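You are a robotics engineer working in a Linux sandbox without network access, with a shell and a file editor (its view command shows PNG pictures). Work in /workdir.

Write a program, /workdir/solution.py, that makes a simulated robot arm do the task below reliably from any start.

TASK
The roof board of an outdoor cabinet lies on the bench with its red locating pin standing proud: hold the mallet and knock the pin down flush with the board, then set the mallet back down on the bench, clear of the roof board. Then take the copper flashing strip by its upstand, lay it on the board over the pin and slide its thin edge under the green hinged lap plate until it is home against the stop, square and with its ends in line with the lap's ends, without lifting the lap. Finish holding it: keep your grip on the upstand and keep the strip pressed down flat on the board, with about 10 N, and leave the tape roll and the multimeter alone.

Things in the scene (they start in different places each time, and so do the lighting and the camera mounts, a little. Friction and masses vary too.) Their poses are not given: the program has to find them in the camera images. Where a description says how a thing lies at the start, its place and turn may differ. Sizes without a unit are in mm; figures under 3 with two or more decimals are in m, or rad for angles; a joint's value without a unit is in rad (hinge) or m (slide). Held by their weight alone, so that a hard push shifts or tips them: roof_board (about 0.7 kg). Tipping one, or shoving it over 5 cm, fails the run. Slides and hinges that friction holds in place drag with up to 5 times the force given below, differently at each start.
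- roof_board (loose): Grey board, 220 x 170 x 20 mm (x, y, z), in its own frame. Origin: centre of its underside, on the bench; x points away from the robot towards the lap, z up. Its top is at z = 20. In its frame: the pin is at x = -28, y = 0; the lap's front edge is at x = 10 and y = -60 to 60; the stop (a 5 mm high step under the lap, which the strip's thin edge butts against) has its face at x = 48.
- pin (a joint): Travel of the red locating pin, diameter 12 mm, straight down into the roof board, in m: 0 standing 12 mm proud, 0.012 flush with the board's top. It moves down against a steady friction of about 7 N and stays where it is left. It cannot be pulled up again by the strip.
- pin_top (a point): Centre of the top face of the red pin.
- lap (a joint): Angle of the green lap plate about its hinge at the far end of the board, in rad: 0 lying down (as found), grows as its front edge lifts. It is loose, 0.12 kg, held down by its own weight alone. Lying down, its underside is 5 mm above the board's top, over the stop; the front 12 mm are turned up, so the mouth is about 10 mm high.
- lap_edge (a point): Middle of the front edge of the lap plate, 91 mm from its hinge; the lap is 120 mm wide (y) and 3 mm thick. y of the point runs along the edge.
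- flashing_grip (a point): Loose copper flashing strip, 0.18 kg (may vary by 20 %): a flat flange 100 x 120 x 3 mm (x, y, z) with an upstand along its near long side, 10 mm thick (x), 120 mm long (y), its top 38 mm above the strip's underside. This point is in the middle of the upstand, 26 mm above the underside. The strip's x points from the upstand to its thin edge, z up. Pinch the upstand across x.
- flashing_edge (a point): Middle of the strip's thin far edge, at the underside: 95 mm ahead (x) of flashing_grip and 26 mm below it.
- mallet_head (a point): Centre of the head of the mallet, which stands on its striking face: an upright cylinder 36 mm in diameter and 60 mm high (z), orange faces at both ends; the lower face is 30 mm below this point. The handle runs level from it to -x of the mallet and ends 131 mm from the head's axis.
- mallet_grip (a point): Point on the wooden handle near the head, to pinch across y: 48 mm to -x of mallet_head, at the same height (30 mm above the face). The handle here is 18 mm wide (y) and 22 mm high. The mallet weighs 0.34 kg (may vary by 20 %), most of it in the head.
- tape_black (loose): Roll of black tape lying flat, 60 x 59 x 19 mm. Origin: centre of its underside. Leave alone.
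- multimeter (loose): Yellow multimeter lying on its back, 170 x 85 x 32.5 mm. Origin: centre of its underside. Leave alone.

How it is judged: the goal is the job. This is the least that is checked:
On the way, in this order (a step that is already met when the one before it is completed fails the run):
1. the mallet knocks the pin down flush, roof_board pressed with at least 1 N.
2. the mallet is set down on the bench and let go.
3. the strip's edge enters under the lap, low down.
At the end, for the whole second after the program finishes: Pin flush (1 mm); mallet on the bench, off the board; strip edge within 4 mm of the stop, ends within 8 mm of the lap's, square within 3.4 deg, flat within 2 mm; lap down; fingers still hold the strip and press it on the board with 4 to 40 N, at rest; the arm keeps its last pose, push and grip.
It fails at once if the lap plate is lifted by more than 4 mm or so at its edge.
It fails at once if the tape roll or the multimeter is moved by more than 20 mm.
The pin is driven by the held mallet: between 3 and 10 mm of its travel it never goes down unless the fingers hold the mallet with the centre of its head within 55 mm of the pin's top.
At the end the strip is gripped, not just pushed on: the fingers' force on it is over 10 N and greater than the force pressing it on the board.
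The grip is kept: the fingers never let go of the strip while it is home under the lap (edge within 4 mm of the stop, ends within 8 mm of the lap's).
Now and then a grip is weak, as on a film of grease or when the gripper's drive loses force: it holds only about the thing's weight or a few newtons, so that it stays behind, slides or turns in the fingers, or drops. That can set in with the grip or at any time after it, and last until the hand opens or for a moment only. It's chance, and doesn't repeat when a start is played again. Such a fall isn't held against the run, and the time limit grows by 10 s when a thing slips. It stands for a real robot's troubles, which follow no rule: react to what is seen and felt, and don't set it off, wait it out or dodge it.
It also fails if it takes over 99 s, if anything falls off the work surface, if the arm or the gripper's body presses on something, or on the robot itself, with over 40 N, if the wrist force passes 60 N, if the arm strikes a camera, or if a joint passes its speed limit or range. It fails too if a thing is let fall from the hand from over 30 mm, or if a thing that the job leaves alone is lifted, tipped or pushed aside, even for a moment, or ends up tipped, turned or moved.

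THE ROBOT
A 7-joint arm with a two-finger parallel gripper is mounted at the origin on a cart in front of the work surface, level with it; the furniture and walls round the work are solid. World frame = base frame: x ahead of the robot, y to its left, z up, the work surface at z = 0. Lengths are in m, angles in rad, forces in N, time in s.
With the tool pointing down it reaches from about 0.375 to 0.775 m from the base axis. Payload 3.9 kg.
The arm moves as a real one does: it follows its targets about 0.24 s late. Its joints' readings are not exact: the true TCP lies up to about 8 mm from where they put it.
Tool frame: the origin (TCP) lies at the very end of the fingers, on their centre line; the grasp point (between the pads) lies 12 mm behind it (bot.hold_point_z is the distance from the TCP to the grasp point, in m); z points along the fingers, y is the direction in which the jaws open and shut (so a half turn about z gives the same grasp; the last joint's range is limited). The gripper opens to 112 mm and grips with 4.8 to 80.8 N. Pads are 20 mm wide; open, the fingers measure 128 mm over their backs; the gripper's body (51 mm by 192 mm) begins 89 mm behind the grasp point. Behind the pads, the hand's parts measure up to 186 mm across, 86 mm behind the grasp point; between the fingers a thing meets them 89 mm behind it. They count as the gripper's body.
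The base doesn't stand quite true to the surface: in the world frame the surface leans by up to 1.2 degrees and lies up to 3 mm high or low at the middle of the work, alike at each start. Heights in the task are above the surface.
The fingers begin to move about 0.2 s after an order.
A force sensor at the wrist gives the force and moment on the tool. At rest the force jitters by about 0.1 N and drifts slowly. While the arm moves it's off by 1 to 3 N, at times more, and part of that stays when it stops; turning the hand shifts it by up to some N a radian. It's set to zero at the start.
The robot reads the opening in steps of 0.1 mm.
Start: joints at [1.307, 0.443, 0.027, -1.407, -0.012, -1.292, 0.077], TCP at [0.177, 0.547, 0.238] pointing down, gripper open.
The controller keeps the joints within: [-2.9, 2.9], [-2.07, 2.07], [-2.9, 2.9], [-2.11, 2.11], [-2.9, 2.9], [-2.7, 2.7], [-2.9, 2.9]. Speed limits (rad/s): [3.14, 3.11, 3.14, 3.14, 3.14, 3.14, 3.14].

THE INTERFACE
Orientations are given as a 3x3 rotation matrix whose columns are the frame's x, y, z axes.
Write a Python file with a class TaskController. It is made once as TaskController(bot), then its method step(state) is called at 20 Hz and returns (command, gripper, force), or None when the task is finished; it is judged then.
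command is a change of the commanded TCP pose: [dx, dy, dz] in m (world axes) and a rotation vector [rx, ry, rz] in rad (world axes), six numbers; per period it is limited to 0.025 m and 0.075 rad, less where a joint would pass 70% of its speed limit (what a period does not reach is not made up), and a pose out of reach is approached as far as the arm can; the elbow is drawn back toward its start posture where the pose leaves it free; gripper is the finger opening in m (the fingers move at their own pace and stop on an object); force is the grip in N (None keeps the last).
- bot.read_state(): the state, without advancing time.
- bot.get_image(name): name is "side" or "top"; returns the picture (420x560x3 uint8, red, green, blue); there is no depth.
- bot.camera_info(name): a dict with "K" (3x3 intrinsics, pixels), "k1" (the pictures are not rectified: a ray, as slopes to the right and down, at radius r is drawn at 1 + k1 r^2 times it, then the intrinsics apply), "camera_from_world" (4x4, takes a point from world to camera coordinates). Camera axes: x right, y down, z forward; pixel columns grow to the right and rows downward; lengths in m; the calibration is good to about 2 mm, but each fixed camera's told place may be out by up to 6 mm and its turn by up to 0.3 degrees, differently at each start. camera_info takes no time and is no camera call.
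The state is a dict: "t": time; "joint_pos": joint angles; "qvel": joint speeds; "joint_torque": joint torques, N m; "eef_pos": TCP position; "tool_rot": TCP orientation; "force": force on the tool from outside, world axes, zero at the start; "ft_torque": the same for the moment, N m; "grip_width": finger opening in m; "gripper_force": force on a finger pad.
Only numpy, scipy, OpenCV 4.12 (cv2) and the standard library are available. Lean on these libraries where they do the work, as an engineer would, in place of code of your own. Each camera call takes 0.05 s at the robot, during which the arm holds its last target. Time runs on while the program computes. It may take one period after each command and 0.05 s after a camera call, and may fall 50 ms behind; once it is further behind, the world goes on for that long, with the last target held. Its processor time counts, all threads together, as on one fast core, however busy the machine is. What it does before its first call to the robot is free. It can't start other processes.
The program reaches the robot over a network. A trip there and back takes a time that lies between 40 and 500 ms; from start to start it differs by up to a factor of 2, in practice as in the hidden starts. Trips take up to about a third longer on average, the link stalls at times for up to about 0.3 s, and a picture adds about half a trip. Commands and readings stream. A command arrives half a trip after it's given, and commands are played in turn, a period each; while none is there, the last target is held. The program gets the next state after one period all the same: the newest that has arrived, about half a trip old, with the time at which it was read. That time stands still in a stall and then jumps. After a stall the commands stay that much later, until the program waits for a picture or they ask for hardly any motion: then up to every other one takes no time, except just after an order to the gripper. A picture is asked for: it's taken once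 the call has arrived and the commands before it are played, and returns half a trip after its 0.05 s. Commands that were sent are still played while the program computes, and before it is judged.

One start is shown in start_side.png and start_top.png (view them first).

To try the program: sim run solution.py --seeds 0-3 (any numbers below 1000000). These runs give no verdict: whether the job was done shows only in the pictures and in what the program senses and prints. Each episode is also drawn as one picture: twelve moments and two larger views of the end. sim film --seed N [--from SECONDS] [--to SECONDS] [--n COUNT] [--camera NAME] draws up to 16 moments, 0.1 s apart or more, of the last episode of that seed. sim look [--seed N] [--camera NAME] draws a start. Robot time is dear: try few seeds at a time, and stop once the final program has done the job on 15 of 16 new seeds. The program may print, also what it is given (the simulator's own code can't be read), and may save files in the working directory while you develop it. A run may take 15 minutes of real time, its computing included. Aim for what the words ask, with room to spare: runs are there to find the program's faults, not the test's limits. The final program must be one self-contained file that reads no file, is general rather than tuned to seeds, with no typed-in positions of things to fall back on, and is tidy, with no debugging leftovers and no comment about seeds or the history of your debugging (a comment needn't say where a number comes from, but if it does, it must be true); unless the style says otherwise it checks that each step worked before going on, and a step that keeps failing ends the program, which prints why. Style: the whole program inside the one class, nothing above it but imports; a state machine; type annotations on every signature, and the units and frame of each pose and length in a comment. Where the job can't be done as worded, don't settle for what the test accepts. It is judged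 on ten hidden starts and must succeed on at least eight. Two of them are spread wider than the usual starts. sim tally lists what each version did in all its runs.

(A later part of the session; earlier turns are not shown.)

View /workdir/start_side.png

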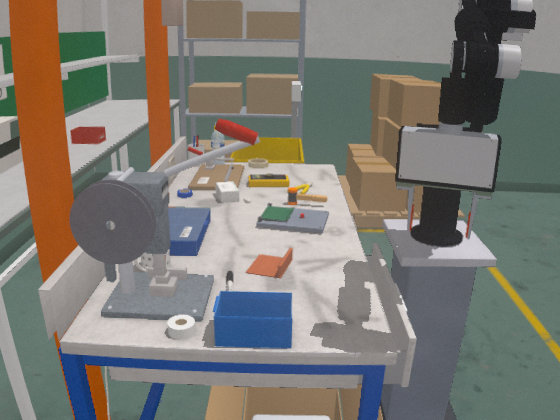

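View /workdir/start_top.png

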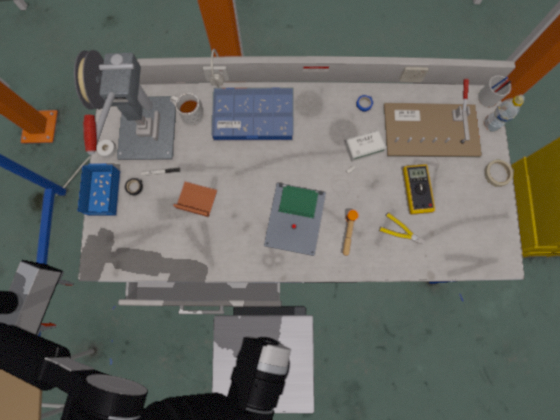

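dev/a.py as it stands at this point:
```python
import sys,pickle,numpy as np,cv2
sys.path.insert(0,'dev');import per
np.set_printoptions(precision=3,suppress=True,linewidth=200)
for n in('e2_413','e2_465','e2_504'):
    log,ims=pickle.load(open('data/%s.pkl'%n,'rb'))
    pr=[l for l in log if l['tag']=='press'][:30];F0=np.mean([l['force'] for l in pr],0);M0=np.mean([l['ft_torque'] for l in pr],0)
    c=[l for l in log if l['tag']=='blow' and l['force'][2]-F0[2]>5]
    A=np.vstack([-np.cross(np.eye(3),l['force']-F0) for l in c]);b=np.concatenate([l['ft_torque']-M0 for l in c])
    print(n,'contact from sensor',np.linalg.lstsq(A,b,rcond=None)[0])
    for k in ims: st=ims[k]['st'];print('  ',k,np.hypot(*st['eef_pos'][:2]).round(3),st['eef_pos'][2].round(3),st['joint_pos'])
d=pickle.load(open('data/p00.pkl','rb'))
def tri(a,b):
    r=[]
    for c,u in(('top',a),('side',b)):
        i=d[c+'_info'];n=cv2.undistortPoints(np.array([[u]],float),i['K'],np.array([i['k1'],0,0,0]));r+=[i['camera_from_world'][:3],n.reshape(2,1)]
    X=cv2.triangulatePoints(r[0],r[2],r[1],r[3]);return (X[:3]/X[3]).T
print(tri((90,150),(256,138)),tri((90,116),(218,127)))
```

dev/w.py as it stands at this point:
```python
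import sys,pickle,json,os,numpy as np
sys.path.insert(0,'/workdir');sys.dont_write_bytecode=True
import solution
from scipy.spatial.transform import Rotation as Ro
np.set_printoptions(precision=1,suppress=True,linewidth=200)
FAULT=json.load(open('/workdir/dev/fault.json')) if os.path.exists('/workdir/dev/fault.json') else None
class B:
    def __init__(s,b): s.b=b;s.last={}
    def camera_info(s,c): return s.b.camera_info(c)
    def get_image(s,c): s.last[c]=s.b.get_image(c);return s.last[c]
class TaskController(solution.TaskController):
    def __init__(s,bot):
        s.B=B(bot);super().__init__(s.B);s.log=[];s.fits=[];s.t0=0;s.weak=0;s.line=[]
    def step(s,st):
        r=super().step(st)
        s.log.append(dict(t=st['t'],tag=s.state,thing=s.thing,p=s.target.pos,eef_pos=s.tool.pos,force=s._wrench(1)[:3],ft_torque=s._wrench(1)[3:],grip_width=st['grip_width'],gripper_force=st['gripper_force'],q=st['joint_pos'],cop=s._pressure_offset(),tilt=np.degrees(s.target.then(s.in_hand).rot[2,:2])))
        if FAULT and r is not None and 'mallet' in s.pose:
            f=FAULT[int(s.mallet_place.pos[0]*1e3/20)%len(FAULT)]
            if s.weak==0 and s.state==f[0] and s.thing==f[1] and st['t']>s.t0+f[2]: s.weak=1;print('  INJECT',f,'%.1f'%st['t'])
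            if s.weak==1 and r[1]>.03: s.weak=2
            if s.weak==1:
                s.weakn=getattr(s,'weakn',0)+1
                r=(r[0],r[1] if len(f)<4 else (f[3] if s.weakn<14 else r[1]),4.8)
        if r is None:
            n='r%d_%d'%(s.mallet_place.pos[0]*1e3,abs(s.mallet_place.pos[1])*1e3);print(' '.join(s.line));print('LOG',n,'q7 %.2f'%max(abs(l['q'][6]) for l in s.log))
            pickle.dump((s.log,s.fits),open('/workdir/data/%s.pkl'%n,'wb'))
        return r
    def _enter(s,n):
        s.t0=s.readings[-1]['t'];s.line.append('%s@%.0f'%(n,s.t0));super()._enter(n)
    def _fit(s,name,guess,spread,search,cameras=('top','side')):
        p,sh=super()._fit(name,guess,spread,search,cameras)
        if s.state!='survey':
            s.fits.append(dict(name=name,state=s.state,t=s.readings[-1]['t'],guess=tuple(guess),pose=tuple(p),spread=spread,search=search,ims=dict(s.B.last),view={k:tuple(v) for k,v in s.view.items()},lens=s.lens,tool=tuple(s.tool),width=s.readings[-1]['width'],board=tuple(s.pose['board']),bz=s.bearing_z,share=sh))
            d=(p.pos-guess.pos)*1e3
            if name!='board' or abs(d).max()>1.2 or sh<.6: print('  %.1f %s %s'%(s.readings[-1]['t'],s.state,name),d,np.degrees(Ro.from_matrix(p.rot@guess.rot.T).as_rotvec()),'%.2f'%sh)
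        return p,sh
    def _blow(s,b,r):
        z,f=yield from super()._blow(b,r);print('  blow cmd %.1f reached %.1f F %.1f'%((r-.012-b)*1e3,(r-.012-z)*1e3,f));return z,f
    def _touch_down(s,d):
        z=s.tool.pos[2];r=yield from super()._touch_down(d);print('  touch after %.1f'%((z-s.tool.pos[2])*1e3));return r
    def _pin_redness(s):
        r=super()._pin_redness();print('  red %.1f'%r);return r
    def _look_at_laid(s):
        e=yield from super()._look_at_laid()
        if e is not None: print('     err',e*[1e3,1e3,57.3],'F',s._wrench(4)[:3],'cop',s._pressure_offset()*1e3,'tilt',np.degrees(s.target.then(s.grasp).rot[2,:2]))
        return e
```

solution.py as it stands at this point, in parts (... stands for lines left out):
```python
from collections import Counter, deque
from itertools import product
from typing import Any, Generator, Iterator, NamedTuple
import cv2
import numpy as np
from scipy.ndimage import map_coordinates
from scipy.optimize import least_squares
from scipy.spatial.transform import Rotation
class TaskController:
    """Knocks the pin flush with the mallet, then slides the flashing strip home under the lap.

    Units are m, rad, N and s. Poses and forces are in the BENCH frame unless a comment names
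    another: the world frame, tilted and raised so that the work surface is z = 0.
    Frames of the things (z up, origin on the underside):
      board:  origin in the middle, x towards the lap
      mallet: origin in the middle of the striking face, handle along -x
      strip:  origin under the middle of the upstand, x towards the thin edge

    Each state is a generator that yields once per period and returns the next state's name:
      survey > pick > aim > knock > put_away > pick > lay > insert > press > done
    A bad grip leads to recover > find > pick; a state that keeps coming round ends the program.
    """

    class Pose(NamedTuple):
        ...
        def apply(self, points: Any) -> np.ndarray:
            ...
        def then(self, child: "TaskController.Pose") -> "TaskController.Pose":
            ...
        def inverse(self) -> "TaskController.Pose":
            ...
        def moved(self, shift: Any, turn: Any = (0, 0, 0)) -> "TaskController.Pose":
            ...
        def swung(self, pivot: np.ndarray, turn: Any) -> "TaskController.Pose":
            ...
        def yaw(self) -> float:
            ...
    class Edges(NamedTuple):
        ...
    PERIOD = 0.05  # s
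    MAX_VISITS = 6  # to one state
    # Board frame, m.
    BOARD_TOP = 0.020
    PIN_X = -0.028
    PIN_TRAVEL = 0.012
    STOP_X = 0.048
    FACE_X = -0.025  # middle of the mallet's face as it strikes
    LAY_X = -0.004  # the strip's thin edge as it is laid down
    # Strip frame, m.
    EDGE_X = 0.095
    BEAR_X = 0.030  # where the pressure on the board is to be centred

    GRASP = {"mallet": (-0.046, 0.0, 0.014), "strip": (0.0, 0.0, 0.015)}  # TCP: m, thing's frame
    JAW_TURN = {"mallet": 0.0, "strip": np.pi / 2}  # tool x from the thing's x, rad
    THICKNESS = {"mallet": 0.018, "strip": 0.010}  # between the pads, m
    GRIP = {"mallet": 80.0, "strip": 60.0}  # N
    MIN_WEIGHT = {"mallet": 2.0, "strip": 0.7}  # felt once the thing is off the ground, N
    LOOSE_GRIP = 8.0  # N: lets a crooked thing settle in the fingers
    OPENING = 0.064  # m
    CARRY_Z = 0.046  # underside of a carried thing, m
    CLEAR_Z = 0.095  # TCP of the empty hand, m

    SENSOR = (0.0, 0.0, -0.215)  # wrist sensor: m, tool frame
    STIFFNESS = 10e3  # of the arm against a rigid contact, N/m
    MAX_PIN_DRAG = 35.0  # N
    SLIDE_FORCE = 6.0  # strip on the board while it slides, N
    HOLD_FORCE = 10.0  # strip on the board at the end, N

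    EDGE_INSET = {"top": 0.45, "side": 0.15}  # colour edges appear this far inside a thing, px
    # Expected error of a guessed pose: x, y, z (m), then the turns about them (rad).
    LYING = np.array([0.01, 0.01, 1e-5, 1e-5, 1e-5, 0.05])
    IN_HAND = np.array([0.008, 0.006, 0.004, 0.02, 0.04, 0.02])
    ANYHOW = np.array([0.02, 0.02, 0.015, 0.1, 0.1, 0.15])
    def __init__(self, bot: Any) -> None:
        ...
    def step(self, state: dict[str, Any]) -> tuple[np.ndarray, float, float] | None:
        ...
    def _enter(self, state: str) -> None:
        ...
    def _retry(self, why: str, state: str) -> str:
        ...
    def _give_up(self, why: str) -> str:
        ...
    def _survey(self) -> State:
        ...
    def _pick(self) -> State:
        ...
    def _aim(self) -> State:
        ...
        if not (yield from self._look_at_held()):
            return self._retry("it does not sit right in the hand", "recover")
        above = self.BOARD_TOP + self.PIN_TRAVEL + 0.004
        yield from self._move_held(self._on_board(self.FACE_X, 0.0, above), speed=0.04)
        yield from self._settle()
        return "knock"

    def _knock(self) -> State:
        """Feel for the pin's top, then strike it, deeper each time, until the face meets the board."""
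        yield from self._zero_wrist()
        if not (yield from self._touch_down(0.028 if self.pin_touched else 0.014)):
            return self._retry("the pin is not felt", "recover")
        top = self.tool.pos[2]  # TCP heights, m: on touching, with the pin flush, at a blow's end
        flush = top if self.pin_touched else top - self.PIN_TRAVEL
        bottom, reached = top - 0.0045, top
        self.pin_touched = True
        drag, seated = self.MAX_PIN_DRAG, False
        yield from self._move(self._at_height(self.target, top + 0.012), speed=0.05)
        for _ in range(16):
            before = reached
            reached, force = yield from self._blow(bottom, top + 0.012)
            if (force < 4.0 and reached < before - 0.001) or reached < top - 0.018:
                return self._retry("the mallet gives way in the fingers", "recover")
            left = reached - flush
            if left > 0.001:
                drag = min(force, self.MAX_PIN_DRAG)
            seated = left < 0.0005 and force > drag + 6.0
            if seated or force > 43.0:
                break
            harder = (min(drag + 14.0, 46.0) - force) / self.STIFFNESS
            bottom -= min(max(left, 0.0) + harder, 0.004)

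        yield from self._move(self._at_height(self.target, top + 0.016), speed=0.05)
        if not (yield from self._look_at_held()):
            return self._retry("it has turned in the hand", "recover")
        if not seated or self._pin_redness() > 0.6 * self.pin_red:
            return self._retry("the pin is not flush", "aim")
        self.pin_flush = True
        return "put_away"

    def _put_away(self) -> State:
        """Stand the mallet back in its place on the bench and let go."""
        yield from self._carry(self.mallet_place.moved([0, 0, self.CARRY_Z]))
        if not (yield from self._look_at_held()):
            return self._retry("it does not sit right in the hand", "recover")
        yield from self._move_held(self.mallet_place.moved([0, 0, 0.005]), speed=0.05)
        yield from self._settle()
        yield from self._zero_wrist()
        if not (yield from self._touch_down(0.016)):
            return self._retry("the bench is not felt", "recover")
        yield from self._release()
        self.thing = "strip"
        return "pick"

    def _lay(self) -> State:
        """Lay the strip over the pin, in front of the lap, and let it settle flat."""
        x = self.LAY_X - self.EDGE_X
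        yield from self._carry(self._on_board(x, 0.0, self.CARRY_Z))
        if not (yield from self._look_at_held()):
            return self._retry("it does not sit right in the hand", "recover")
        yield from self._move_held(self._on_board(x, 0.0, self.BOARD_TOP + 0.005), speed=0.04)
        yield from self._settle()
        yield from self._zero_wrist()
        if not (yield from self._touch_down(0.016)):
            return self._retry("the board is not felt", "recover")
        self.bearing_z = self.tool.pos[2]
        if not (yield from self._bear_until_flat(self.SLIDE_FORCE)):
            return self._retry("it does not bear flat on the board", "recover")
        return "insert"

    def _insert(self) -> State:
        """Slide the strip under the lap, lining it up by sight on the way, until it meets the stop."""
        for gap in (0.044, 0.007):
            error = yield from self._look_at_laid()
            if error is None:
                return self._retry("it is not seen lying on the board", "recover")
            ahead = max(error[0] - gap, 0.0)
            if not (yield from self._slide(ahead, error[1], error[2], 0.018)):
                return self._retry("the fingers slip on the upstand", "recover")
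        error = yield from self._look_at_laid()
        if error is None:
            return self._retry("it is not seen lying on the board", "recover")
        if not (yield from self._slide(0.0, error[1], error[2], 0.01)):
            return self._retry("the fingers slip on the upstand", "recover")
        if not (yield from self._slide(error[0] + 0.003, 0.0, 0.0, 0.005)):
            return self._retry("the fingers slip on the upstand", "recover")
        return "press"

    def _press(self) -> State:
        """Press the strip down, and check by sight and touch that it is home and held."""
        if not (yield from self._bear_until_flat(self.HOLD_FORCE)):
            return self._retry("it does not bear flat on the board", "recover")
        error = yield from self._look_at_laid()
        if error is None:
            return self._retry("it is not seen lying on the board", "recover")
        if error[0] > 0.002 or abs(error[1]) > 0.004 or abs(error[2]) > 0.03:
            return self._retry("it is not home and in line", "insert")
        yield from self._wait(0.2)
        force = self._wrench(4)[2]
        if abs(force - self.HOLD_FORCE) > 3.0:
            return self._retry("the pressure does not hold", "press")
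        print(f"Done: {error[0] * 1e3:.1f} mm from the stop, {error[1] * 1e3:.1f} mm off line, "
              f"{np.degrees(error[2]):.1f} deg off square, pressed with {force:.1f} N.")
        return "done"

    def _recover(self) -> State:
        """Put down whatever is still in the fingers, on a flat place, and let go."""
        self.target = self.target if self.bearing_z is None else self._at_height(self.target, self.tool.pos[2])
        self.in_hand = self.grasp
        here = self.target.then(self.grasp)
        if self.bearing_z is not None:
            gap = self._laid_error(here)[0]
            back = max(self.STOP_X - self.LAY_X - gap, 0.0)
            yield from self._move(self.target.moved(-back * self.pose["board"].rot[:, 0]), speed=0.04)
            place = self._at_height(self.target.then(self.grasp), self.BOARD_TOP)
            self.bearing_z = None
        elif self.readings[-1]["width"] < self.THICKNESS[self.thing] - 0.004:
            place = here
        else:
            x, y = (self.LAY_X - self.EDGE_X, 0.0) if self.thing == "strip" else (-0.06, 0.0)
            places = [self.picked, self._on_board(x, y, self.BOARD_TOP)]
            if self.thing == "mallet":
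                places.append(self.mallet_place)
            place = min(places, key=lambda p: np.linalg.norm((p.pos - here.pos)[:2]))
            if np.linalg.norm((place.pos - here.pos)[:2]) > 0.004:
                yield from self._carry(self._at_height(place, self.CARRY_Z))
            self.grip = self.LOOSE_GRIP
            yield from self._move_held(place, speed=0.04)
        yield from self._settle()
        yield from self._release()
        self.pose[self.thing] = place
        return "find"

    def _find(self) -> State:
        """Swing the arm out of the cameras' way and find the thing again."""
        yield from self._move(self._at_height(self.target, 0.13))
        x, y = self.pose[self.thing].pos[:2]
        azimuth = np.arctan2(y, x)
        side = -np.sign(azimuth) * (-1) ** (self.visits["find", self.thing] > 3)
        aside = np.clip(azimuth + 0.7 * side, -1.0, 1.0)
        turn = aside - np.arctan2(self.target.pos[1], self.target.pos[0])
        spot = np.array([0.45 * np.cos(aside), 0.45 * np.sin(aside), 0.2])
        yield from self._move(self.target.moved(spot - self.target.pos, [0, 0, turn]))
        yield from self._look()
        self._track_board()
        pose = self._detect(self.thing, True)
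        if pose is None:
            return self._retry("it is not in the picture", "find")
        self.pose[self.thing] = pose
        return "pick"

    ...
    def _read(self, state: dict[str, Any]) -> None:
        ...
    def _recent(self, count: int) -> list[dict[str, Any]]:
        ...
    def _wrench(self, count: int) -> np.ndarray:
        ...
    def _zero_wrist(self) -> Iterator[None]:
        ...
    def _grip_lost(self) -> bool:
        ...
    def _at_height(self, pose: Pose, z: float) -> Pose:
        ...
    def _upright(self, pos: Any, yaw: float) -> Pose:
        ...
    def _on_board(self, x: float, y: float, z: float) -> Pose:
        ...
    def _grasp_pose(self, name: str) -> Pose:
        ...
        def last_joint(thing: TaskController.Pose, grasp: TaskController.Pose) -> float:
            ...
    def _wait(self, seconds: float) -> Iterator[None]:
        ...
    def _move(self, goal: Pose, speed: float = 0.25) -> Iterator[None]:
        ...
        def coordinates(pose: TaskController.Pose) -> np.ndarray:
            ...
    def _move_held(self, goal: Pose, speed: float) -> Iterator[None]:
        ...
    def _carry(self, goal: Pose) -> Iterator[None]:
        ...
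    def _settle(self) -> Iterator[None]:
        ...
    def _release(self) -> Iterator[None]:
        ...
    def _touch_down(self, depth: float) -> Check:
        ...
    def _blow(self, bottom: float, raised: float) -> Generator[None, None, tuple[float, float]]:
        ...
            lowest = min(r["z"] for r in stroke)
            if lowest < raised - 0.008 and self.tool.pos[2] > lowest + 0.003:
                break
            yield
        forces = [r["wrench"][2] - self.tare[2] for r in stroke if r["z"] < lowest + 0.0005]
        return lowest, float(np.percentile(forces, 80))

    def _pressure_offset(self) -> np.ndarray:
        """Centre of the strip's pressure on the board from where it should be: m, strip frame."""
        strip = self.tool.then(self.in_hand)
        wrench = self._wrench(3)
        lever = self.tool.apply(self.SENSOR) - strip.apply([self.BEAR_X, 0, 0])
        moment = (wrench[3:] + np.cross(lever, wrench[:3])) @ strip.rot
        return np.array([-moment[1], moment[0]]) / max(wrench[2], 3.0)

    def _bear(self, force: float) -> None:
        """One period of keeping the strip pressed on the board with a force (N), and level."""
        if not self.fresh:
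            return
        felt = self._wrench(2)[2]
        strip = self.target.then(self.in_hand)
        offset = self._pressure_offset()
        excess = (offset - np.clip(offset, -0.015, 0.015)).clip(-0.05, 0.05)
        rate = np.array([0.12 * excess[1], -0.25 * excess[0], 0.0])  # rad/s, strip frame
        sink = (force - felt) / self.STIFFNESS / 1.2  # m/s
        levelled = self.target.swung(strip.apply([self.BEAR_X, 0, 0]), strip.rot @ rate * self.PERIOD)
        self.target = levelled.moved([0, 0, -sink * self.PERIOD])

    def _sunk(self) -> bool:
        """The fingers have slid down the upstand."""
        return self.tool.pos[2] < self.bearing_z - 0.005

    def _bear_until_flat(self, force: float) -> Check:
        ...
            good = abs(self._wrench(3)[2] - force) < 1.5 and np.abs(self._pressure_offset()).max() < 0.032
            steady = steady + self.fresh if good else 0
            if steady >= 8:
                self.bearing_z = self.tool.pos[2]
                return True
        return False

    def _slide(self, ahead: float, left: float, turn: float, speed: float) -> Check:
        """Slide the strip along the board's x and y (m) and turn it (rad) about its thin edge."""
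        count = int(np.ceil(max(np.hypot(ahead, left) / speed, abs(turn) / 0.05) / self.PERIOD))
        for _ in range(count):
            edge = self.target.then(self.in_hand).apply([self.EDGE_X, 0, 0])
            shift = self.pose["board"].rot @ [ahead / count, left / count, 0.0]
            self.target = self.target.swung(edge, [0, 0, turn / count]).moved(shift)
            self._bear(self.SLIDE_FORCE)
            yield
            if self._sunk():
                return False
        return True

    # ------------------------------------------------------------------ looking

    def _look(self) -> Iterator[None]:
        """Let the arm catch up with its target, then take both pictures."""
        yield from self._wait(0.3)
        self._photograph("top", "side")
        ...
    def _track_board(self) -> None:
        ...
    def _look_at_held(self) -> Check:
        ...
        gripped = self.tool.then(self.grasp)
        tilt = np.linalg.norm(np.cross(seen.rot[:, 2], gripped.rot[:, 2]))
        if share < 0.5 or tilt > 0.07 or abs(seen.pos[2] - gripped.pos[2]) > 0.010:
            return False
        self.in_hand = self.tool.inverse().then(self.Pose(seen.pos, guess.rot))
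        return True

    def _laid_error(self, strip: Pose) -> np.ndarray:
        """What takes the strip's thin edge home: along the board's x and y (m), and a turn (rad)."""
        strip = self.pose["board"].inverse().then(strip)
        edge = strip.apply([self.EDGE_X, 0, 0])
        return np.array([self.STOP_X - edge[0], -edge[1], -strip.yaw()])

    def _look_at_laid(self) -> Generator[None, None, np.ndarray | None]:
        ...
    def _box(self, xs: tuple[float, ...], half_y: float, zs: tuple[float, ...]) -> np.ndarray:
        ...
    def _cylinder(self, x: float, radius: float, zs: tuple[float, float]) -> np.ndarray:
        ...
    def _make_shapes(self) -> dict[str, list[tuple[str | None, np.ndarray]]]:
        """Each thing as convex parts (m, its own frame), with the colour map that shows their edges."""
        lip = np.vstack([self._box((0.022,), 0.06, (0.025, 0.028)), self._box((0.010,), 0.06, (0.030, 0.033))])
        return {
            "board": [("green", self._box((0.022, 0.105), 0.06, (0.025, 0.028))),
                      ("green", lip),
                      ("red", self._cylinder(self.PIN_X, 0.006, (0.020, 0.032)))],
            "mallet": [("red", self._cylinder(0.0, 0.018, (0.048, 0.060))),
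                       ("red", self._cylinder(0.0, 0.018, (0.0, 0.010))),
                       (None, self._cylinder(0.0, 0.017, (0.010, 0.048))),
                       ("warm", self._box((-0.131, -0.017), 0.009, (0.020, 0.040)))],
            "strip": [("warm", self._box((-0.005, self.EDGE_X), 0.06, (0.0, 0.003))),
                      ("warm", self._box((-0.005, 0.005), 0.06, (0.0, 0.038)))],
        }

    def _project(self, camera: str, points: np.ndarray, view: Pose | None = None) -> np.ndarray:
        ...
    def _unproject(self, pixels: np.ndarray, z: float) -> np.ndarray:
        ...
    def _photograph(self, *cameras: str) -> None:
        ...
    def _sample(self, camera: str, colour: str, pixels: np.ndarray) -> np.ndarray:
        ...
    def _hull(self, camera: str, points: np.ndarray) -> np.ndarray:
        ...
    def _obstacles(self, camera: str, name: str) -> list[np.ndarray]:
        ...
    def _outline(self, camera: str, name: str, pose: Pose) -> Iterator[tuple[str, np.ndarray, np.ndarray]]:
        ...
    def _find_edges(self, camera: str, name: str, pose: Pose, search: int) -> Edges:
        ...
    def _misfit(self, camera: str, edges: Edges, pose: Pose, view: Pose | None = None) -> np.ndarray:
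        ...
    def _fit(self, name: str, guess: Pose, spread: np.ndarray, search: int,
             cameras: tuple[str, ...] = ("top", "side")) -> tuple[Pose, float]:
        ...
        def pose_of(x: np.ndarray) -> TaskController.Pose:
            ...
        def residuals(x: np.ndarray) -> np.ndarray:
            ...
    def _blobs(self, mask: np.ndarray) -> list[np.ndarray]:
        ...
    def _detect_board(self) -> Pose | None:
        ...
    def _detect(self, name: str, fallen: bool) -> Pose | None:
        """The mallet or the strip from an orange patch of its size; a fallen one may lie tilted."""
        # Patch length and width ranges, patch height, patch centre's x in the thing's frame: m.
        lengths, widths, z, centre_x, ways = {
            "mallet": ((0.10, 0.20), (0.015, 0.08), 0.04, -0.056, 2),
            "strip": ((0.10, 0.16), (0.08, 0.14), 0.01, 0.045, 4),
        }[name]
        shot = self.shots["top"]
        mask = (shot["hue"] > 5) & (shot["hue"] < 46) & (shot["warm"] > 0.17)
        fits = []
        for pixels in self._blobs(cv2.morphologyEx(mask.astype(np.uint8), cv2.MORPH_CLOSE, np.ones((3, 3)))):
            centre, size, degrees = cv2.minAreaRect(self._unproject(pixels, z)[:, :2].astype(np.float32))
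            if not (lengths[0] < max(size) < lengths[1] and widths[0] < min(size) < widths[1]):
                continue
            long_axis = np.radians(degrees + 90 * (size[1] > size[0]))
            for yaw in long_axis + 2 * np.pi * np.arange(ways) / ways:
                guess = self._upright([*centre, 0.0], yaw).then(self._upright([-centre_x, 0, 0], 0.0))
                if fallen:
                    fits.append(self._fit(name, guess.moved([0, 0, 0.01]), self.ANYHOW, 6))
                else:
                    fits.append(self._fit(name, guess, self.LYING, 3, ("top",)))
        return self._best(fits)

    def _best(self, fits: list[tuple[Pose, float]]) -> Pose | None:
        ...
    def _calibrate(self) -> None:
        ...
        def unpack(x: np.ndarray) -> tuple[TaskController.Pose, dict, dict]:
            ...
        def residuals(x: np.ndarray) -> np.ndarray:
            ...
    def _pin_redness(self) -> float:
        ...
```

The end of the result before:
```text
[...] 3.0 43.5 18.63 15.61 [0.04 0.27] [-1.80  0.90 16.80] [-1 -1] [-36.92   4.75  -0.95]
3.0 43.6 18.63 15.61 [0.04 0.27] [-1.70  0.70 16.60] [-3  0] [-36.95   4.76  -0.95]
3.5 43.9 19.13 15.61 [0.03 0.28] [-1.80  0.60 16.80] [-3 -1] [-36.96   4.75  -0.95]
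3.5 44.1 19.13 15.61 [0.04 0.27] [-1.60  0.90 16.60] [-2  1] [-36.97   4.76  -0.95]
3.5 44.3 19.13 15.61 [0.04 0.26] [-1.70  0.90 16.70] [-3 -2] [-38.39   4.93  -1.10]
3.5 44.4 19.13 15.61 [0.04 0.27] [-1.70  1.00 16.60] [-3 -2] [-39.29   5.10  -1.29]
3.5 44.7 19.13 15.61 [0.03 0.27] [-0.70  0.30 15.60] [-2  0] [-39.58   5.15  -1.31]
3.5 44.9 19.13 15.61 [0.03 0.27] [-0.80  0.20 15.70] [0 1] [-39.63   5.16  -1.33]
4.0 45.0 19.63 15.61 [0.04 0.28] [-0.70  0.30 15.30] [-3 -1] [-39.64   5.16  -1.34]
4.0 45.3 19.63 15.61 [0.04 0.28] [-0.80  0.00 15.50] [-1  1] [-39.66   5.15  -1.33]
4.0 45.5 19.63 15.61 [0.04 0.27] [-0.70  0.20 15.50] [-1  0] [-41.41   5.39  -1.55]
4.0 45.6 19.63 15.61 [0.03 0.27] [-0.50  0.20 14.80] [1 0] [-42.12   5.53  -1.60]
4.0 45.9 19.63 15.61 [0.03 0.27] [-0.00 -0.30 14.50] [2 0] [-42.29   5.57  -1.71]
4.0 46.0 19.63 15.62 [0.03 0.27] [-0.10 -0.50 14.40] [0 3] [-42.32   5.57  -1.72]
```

```bash
cd /workdir; python3 - <<'E'
import re
s=open('solution.py').read()
def rep(a,b,n=1):
    global s
    assert s.count(a)>=1,a
    s=s.replace(a,b)
def method(name,new):
    global s
    m=re.search(r'    def %s\(.*?(?=\n    def |\n    # -----)'%name,s,re.S);assert m,name
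    s=s[:m.start()]+(new.strip('\n')+'\n' if new else '')+s[m.end()+(0 if new else 1):]
rep("      strip:  origin under the middle of the upstand, x towards the thin edge","      strip:  origin in the middle of the thin edge, upstand at -x")
rep('''    # Strip frame, m.
    EDGE_X = 0.095
    BEAR_X = 0.030  # where the pressure on the board is to be centred
''','')
rep('"strip": (0.0, 0.0, 0.015)}','"strip": (-0.095, 0.0, 0.015)}')
rep('''    LOOSE_GRIP = 8.0  # N: lets a crooked thing settle in the fingers
''','''    GENTLE_GRIP = 20.0  # N: carries the mallet, but gives way when it meets the bench
    LOOSE_GRIP = 8.0  # N: lets a crooked thing settle in the fingers
''')
rep('''    STIFFNESS = 10e3  # of the arm against a rigid contact, N/m
''','''    SHOULDER_STIFFNESS = 2.8e3  # N m/rad
    HEAD_STIFFNESS = 25e3  # of the grip, felt at the mallet's face, N/m
    EDGE_STIFFNESS = 4e3  # of the grip, felt at the strip's thin edge, N/m
    NOSE_DOWN = 0.02  # the strip's pitch while it slides on its thin edge, rad
''')
rep('''    SLIDE_FORCE = 6.0  # strip on the board while it slides, N
''','''    SLIDE_FORCE = 3.0  # thin edge on the board while it slides, N
    EDGE_FORCE = 7.0  # thin edge on the board while the upstand comes down, N
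''')
rep('''    IN_HAND =''','''    ON_EDGE = np.array([0.003, 0.003, 1e-5, 1e-5, 0.008, 0.015])
    IN_HAND =''')
method('_knock','''
    def _knock(self) -> State:
        """Feel for the pin's top, then strike it, deeper each time, until the face meets the board."""
        yield from self._zero_wrist()
        if not (yield from self._touch_down(0.024 if self.pin_touched else 0.012)):
            return self._retry("the pin is not felt", "recover")
        # TCP heights, m: on touching, with the pin flush (if known), and at the end of a stroke.
        top = self.tool.pos[2]
        flush = top if self.pin_touched else top - self.PIN_TRAVEL
        bottom = top - (0.0035 if self.pin_touched else 0.0045)
        self.pin_touched = True
        stiffness = self.SHOULDER_STIFFNESS / (self.tool.pos[:2] ** 2).sum()  # of the arm, N/m
        drag, reached, force, seated = self.MAX_PIN_DRAG, top, 0.0, False
        yield from self._move(self._at_height(self.target, top + 0.012), speed=0.05)
        for _ in range(16):
            last_reached, last_force = reached, force
            reached, force = yield from self._blow(bottom, top + 0.012)
            driven = last_reached - reached - (force - last_force) / self.HEAD_STIFFNESS
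            if (force < 4.0 and driven > 0.001) or reached < top - 0.018:
                return self._retry("the mallet gives way in the fingers", "recover")
            proud = reached - flush
            if proud > 0.001:
                drag = min(force, self.MAX_PIN_DRAG)
            seated = proud < 0.0005 and force > drag + 6.0
            if seated or force > 43.0:
                break
            harder = (min(drag + 15.0, 46.0) - force) / stiffness
            bottom -= min(max(min(proud, 2 * driven), 0.0) + harder, 0.004)

        yield from self._move(self._at_height(self.target, top + 0.016), speed=0.05)
        if not (yield from self._look_at_held()):
            return self._retry("it has turned in the hand", "recover")
        if not seated or self._pin_redness() > 0.6 * self.pin_red:
            return self._retry("the pin is not flush", "aim")
        self.pin_flush = True
        return "put_away"
''')
method('_put_away','''
    def _put_away(self) -> State:
        """Stand the mallet back in its place on the bench and let go."""
        self.in_hand = self.grasp
        yield from self._carry(self.mallet_place.moved([0, 0, self.CARRY_Z]))
        yield from self._move_held(self.mallet_place.moved([0, 0, 0.012]), speed=0.06)
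        self.grip = self.GENTLE_GRIP
        yield from self._move_held(self.mallet_place, speed=0.015)
        yield from self._settle()
        # The wrist was zeroed here with the hand empty or elsewhere in the air: feel it afresh.
        yield from self._release()
        self.thing = "strip"
        return "pick"
''')
rep('''        yield from self._move_held(self.mallet_place.moved([0, 0, 0.012]), speed=0.06)
        self.grip = self.GENTLE_GRIP
        yield from self._move_held(self.mallet_place, speed=0.015)
        yield from self._settle()
        # The wrist was zeroed here with the hand empty or elsewhere in the air: feel it afresh.
''','''        yield from self._move_held(self.mallet_place.moved([0, 0, 0.012]), speed=0.06)
        yield from self._settle()
        yield from self._zero_wrist()
        self.grip = self.GENTLE_GRIP
        yield from self._move_held(self.mallet_place, speed=0.025)
        yield from self._settle()
        if not (yield from self._touch_down(0.014, 2.0)):
            return self._retry("the bench is not felt", "recover")
''')
method('_lay','''
    def _lay(self) -> State:
        """Lay the strip over the pin, in front of the lap, with its thin edge bearing on the board."""
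        yield from self._carry(self._on_board(self.LAY_X, 0.0, self.CARRY_Z))
        if not (yield from self._look_at_held()):
            return self._retry("it does not sit right in the hand", "recover")
        above = self._on_board(self.LAY_X, 0.0, self.BOARD_TOP + 0.004)
        yield from self._move_held(above.moved(0.0, self.NOSE_DOWN * above.rot[:, 1]), speed=0.04)
        yield from self._settle()
        yield from self._zero_wrist()
        if not (yield from self._touch_down(0.014, 1.5)):
            return self._retry("the board is not felt", "recover")
        self.bearing_z = self.tool.pos[2]
        level = 0
        for _ in range(160):
            self._bear(self.SLIDE_FORCE)
            yield
            good = self._wrench(3)[2] > 0.6 * self.SLIDE_FORCE and abs(self._pressure_centre()[1]) < 0.05
            level = level + self.fresh if good else 0
            if level >= 6:
                return "insert"
        return self._retry("its edge does not bear evenly on the board", "recover")
''')
method('_insert','''
    def _insert(self) -> State:
        """Slide the strip under the lap, line it up by sight again, then push it on to the stop."""
        for gap, speed in ((0.008, 0.018), (-0.002, 0.006)):  # left to the stop, m; m/s
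            if not (yield from self._look_at_laid()):
                return self._retry("it is not seen lying on the board", "recover")
            ahead, left, turn = self._laid_error(self.target)
            if not (yield from self._slide(ahead - gap, left, turn, speed)):
                return self._retry("the fingers slip on the upstand", "recover")
        return "press"
''')
method('_press','''
    def _press(self) -> State:
        """Press the strip down flat, and check by sight and touch that it is home and held."""
        if not (yield from self._lower_upstand()) or not (yield from self._hold_pressure()):
            return self._retry("it does not bear flat on the board", "recover")
        if not (yield from self._look_at_laid()):
            return self._retry("it is not seen lying on the board", "recover")
        ahead, left, turn = self._laid_error(self.tool)
        if ahead > 0.002 or abs(left) > 0.004 or abs(turn) > 0.035:
            yield from self._raise_upstand()
            return self._retry("it is not home and in line", "insert")
        yield from self._wait(0.15)
        force = self._wrench(3)[2]
        if not 0.7 * self.HOLD_FORCE < force < 1.6 * self.HOLD_FORCE or self._sunk():
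            return self._retry("the pressure does not hold", "press")
        print(f"Done: {ahead * 1e3:.1f} mm from the stop, {left * 1e3:.1f} mm off line, "
              f"{np.degrees(turn):.1f} deg off square, pressed with {force:.1f} N.")
        return "done"
''')
method('_recover','''
    def _recover(self) -> State:
        """Put down whatever is still in the fingers, on a flat place, and let go."""
        if self.bearing_z is not None:
            self.target = self._at_height(self.target, self.tool.pos[2] + 0.001)
            back = max(self.STOP_X - self.LAY_X - self._laid_error(self.target)[0], 0.0)
            yield from self._move(self.target.moved(-back * self.pose["board"].rot[:, 0]), speed=0.04)
            self.bearing_z = None
        elif self.readings[-1]["width"] > self.THICKNESS[self.thing] - 0.004:
            self.in_hand = self.grasp
            here = self.target.then(self.grasp)
            if self.thing == "strip":
                places = [self.picked, self._on_board(self.LAY_X - 0.008, 0.0, self.BOARD_TOP)]
            else:
                places = [self.picked, self._on_board(-0.07, 0.0, self.BOARD_TOP), self.mallet_place]
            place = min(places, key=lambda p: np.linalg.norm((p.pos - here.pos)[:2]))
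            if np.linalg.norm((place.pos - here.pos)[:2]) > 0.004:
                yield from self._carry(self._at_height(place, self.CARRY_Z))
            self.grip = self.LOOSE_GRIP
            yield from self._move_held(place, speed=0.04)
        yield from self._settle()
        yield from self._release()
        return "find"
''')
rep('''        x, y = self.pose[self.thing].pos[:2]
        azimuth = np.arctan2(y, x)
''','''        azimuth = np.arctan2(self.target.pos[1], self.target.pos[0])
''')
rep('''        turn = aside - np.arctan2(self.target.pos[1], self.target.pos[0])
''','')
rep('''self.target.pos, [0, 0, turn]))
        yield from self._look()''','''self.target.pos, [0, 0, aside - azimuth]))
        yield from self._look()''')
method('_touch_down','''
    def _touch_down(self, depth: float, force: float = 2.5) -> Check:
        """Sink by up to depth (m) until a force (N) is felt.

        The target never leads the measured TCP by more than 2.6 mm, which bounds the contact
        force however late the readings come.
        """
        lowest = self.target.pos[2] - depth
        for _ in range(300):
            if self._wrench(2)[2] > force:
                self.target = self._at_height(self.target, self.tool.pos[2] - 0.001)
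                return True
            if self.tool.pos[2] < lowest:
                break
            z = max(self.target.pos[2] - 0.005 * self.PERIOD, self.tool.pos[2] - 0.0026)
            self.target = self._at_height(self.target, z)
            yield
        return False
''')
method('_pressure_offset','''
    def _pressure_centre(self) -> np.ndarray:
        """Where the strip's pressure on the board is centred: x and y, m, strip frame."""
        strip = self.tool.then(self.in_hand)
        wrench = self._wrench(3)
        lever = self.tool.apply(self.SENSOR) - strip.pos
        moment = (wrench[3:] + np.cross(lever, wrench[:3])) @ strip.rot
        return np.array([-moment[1], moment[0]]) / max(wrench[2], 2.5)
''')
method('_bear','''
    def _swing_strip(self, turn: Any) -> None:
        """Turn the strip about the middle of its thin edge: rotation vector, rad, strip frame."""
        strip = self.target.then(self.in_hand)
        self.target = self.target.swung(strip.pos, strip.rot @ turn)

    def _bear(self, force: float) -> None:
        """One period of keeping the thin edge pressed on the board with a force (N), all along it.

        The grip is springy in pitch, so the edge's force can be steered despite the delay,
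        which the force of the whole strip lying flat cannot.
        """
        if self.fresh:
            sideways = self._pressure_centre()[1]
            excess = np.clip(sideways - np.clip(sideways, -0.03, 0.03), -0.03, 0.03)
            self._swing_strip([0.25 * excess * self.PERIOD, 0.0, 0.0])
            shortfall = max(force - self._wrench(2)[2], -6.0)
            self.target = self.target.moved([0, 0, -0.8 * shortfall / self.EDGE_STIFFNESS * self.PERIOD])
''')
rep("self.bearing_z - 0.005","self.bearing_z - 0.008")
method('_bear_until_flat','''
    def _lower_upstand(self) -> Check:
        """Load the thin edge and slowly level the strip about it, until the rear takes load too."""
        for _ in range(240):
            if self._wrench(2)[2] > 5.0 and self._pressure_centre()[0] < -0.022:
                return True
            if self._sunk():
                break
            self._bear(self.EDGE_FORCE)
            if self.fresh and self._wrench(2)[2] > 0.7 * self.EDGE_FORCE:
                self._swing_strip([0.0, -0.005 * self.PERIOD, 0.0])
            yield
        return False

    def _raise_upstand(self) -> Iterator[None]:
        """Back from lying flat to bearing lightly on the thin edge."""
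        for _ in range(15):
            self._swing_strip([0.0, 1.5 * self.NOSE_DOWN / 15, 0.0])
            yield
        for _ in range(30):
            self._bear(self.SLIDE_FORCE)
            yield

    def _hold_pressure(self) -> Check:
        """Trim the force on the flat strip until it stays near HOLD_FORCE.

        Joint friction holds whatever force was reached. A target just above the measured TCP
        leaves the motors inside that friction, where the force neither creeps up nor lets go.
        """
        lead, steady = 0.001, 0  # target above the measured TCP, m
        for _ in range(240):
            force = self._wrench(2)[2]
            if force > 1.4 * self.HOLD_FORCE:
                lead, steady = max(lead, 0.001) + self.fresh * (0.003 if lead < 0.003 else 0.001) * self.PERIOD, 0
            elif force < 0.8 * self.HOLD_FORCE:
                lead, steady = min(lead, -0.001) - self.fresh * 0.0003 * self.PERIOD, 0
            else:
                lead, steady = 0.001, steady + self.fresh
            self.target = self._at_height(self.target, self.tool.pos[2] + lead)
            if steady >= 16 or self._sunk():
                return not self._sunk()
            yield
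        return False
''')
method('_slide','''
    def _slide(self, ahead: float, left: float, turn: float, speed: float) -> Check:
        """Slide the strip along the board's x and y (m, at m/s) and turn it (rad) about its thin edge."""
        count = int(np.ceil(max(np.hypot(ahead, left) / speed, abs(turn) / 0.05) / self.PERIOD))
        for index in range(count + 8):
            if index < count:
                self._swing_strip([0.0, 0.0, turn / count])
                self.target = self.target.moved(self.pose["board"].rot @ [ahead, left, 0.0] / count)
            self._bear(self.SLIDE_FORCE)
            yield
            if self._sunk():
                return False
        return True
''')
method('_laid_error','''
    def _laid_error(self, tool: Pose) -> tuple[float, float, float]:
        """What takes the strip home from a TCP pose: along the board's x and y (m), and a turn (rad)."""
        strip = self.pose["board"].inverse().then(tool.then(self.in_hand))
        return self.STOP_X - strip.pos[0], -strip.pos[1], -strip.yaw()
''')
method('_look_at_laid','''
    def _look_at_laid(self) -> Check:
        """Measure the strip and the lap together, with the thin edge known to be on the board."""
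        yield from self._look()
        self._track_board()
        guess = self._at_height(self.tool.then(self.in_hand), self.BOARD_TOP)
        seen, share = self._fit("strip", guess, self.ON_EDGE, 3)
        if share > 0.5:
            self.in_hand = self.tool.inverse().then(seen)
        return share > 0.5
''')
rep('''self._box((-0.005, self.EDGE_X), 0.06, (0.0, 0.003))''','''self._box((-0.100, 0.0), 0.06, (0.0, 0.003))''')
rep('''self._box((-0.005, 0.005), 0.06, (0.0, 0.038))''','''self._box((-0.100, -0.090), 0.06, (0.0, 0.038))''')
rep("0.01, 0.045, 4)","0.01, -0.050, 4)")
open('solution.py','w').write(s)
w=open('dev/w.py').read()
w=w.replace('_pressure_offset','_pressure_centre').replace("def _touch_down(s,d):","def _touch_down(s,*d):").replace("_touch_down(d)","_touch_down(*d)")
w=w.replace("if e is not None: print('     err',e*[1e3,1e3,57.3]","print('     err',np.array(s._laid_error(s.tool))*[1e3,1e3,57.3]")
open('dev/w.py','w').write(w)
E
sim run dev/w.py --seeds 0-3
```

```text
seed 0: ran (99.74 s, 0.28 s of it while the program computed)
  peaks (forces smoothed over 0.04 s; joint_speed as a share of its limit): {'wrist_N': 24.71, 'joint_speed': 0.3}
  printed:
      red 11.6
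      12.9 aim mallet [-4.4 -3.6 -2.6] [0.1 0.7 0.2] 0.77
      touch after 5.1
      blow cmd 4.5 reached 2.3 F 8.0
      blow cmd 8.5 reached 6.4 F 7.6
      blow cmd 12.5 reached 10.5 F 7.5
      blow cmd 15.4 reached 12.4 F 16.5
      25.2 knock mallet [ 0.2 -2.1 -0.8] [0.2 0.6 0.2] 0.74
      red 0.0
      touch after 0.0
      41.8 lay strip [-0.5 -5.8 -2.4] [-0.1  0.   0.2] 1.00
      touch after 5.2
      48.5 insert strip [-1.1  1.2 -0. ] [-0.  -0.3 -0.5] 1.00
         err [53.2 -1.5  0.6] F [-0.5  0.2  5.8] cop [-4.9  2.7] tilt [-1.1  0. ]
      52.8 insert strip [-0.3 -0.9 -0. ] [-0.  -0.1 -0.4] 1.00
         err [7.1 0.5 0.4] F [-0.6 -0.   4.5] cop [-12.5  10. ] tilt [-1.1  0. ]
    66.4 s, press (strip): it does not bear flat on the board; next: recover
      72.1 find board [ 1.4  0.1 -0. ] [ 0.  -0.   0.1] 0.91
      72.1 find strip [  7.2 -15.    1.3] [-3.9 -0.  -0.9] 0.56
      72.1 find strip [-3.5 -1.5  8.9] [ 0.  -0.7  0.2] 0.65
      72.1 find strip [  5.2 -14.4   8.9] [-4.4  1.4 -1. ] 0.76
      72.1 find strip [-2.8 -1.7  9.6] [ 0.2 -0.6 -0. ] 1.00
      79.8 lay strip [-1.  -1.5 -0.7] [ 0.1  0.1 -0.6] 1.00
      touch after 6.1
      85.0 insert strip [-0.1  0.3 -0. ] [-0.  -0.3 -0.4] 1.00
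         err [51.8 -0.8  0.6] F [-1.   0.3  6.3] cop [-6.3 24.4] tilt [-1.1  0. ]
      89.0 insert strip [-0.3 -0.9  0. ] [ 0.   0.  -0.3] 1.00
         err [6.9 0.6 0.3] F [-0.   0.1  0.6] cop [ 7.7 12. ] tilt [-1.1  0.1]
      98.0 press strip [-0.1 -0.1 -0. ] [-0.  -0.3 -0.2] 1.00
         err [-0.7 -0.3  0.2] F [-6.8  4.2 11.7] cop [ -5.9 -11.5] tilt [-0.2  0.2]
    Done: -0.7 mm from the stop, -0.3 mm off line, 0.2 deg off square, pressed with 11.8 N.
    pick@1 aim@10 knock@14 put_away@25 pick@30 lay@39 insert@47 press@55 recover@66 find@69 pick@72 lay@78 insert@84 press@91 done@98
    LOG r474_151 q7 1.81
seed 1: ran (69.03 s, 0.28 s of it while the program computed)
  peaks (forces smoothed over 0.04 s; joint_speed as a share of its limit): {'wrist_N': 20.89, 'joint_speed': 0.22}
  printed:
      red 14.6
      9.4 aim mallet [-1.9  2.4  0.2] [-0.5 -0.1  0.1] 0.88
      touch after 4.4
      blow cmd 4.5 reached 2.0 F 11.6
      blow cmd 8.4 reached 5.7 F 11.5
      blow cmd 12.4 reached 9.9 F 11.9
      blow cmd 15.4 reached 12.6 F 23.2
      20.0 knock mallet [-0.5 -1.7 -0.5] [-0.5 -0.1  0.4] 0.86
      red 0.0
      touch after 0.4
    31.7 s, pick (strip): the fingers lost their hold; next: recover
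      38.0 find strip [ 11.   -6.  -14.5] [ 0.7 -0.2  0.1] 0.48
      38.0 find strip [  1.2  -0.8 -17.7] [-1.5 -8.3  1. ] 0.37
      38.0 find strip [13.1  8.1 -9.7] [0.5 0.3 0.1] 0.75
      38.0 find strip [ 1.3  0.2 -9.5] [ 0.2 -0.4  0.1] 1.00
      47.2 lay strip [-2.5 -4.9 -1.7] [-0.4 -0.1 -0.1] 0.92
      touch after 5.4
      52.6 insert strip [-0.8  1.2 -0. ] [-0.  -0.4 -0.6] 1.00
         err [53.3 -0.3  0.6] F [1.1 1.  7.3] cop [-0.1 32.8] tilt [-1.1  0.3]
      56.6 insert strip [-0.2 -0.1  0. ] [-0.  -0.   0.1] 1.00
         err [ 7.8 -0.7 -0.2] F [-0.6 -0.1  3.2] cop [ 6.2 27.2] tilt [-1.1  0.3]
      67.3 press strip [ 0.1 -0.2  0. ] [-0.  0.  0.] 1.00
         err [-0.9  1.7 -0.4] F [-6.1 -2.2 14.2] cop [-59.9  11.6] tilt [0.7 0.6]
    Done: -0.9 mm from the stop, 1.7 mm off line, -0.4 deg off square, pressed with 14.4 N.
    pick@1 aim@6 knock@10 put_away@20 pick@25 recover@32 find@35 pick@38 lay@44 insert@52 press@59 done@67
    LOG r417_287 q7 1.34
seed 2: ran (67.41 s, 0.21 s of it while the program computed)
  peaks (forces smoothed over 0.04 s; joint_speed as a share of its limit): {'wrist_N': 28.11, 'joint_speed': 0.24}
  printed:
      red 14.3
    7.9 s, pick (mallet): the fingers lost their hold; next: recover
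      11.8 find mallet [  4.3  17.2 -10.7] [ 7.5 -3.9 -5. ] 0.42
      11.8 find mallet [ 0.6  4.6 -9.8] [ 3.7 -1.7 -6.5] 0.93
      20.6 aim board [-0.2 -1.3 -0. ] [0. 0. 0.] 0.94
      20.6 aim mallet [ 0.5  2.7 -0.6] [-0.6 -2.8 -1.1] 0.53
      touch after 3.3
      blow cmd 4.5 reached 1.6 F 11.6
      blow cmd 8.1 reached 4.8 F 11.7
      blow cmd 12.1 reached 8.8 F 11.8
      blow cmd 16.1 reached 12.7 F 16.4
      blow cmd 17.0 reached 13.2 F 24.3
      32.7 knock mallet [-2.4 -2.8 -0.1] [-0.4  0.8 -0.2] 0.69
      red 3.1
      touch after 0.0
      46.6 lay strip [ 5.4 -8.6 -3.1] [ 1.6 -1.  -0.3] 0.91
      touch after 8.8
      54.5 insert strip [-0.6  4.4 -0. ] [-0.  -0.5 -0.7] 0.82
         err [52.5 -4.5  0.5] F [-1.9  0.9  9.2] cop [-19.9   6.2] tilt [-1.1  0.1]
      58.7 insert strip [-0.8 -0.9 -0. ] [-0.  -0.1 -0.3] 0.95
         err [7.5 0.6 0.2] F [-0.6  0.1  1.6] cop [27.5 26.4] tilt [-1.1  0.1]
      65.7 press strip [ 0.2 -0.4 -0. ] [-0.  -0.3 -0.2] 0.92
         err [-0.7 -0.2  0.3] F [-7.9  2.9 12.3] cop [-18.2   3.1] tilt [-0.4  0.2]
    Done: -0.7 mm from the stop, -0.2 mm off line, 0.3 deg off square, pressed with 13.5 N.
    pick@1 recover@8 find@9 pick@12 aim@18 knock@22 put_away@33 pick@37 lay@44 insert@53 press@61 done@66
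    LOG r468_195 q7 1.81
seed 3: ran (65.65 s, 0.2 s of it while the program computed)
  peaks (forces smoothed over 0.04 s; joint_speed as a share of its limit): {'wrist_N': 24.19, 'joint_speed': 0.26}
  printed:
      red 10.0
      13.6 aim board [ 0.5 -1.4  0. ] [-0.   0.   0.2] 0.90
      13.6 aim mallet [-8.1 -8.7  0.3] [0.7 2.1 0.8] 0.91
      touch after 5.0
      blow cmd 4.5 reached 1.8 F 12.0
      blow cmd 8.4 reached 5.3 F 11.9
      blow cmd 12.4 reached 9.2 F 11.9
      blow cmd 16.4 reached 12.9 F 21.3
      26.3 knock mallet [-0.1 -2.1 -0.4] [0.7 1.8 0.4] 0.87
      red 0.0
      touch after 0.1
      44.8 lay strip [-1.6 -4.2 -2.5] [-0.5 -0.4  0.4] 1.00
      touch after 5.9
      50.6 insert strip [-0.1  2.1 -0. ] [-0.  -0.3 -0. ] 1.00
         err [51.7 -2.8  0.1] F [ 0.3 -0.1  6.5] cop [-11.3   8.2] tilt [-1.1  0. ]
      55.0 insert strip [-0.6 -0.5 -0. ] [-0.  -0.3 -0. ] 1.00
         err [ 8.5 -1.  -0.2] F [-1.  -0.   4.5] cop [-5.8  8. ] tilt [-1.1  0.1]
      63.9 press strip [ 0.4  0.4 -0. ] [-0.  -0.3  0.2] 1.00
         err [-0.9 -0.5 -0.3] F [-7.5  2.3 10.9] cop [-15.9  -0.8] tilt [-0.2  0.1]
    Done: -0.9 mm from the stop, -0.5 mm off line, -0.3 deg off square, pressed with 10.8 N.
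    pick@1 aim@9 knock@15 put_away@26 pick@33 lay@41 insert@49 press@57 done@64
    LOG r508_188 q7 1.35
seed 0 drawn, picture: /workdir/pics/film_28_0.png
seed 1 drawn, picture: /workdir/pics/film_28_1.png
seed 2 drawn, picture: /workdir/pics/film_28_2.png
seed 3 drawn, picture: /workdir/pics/film_28_3.png
4 run
```

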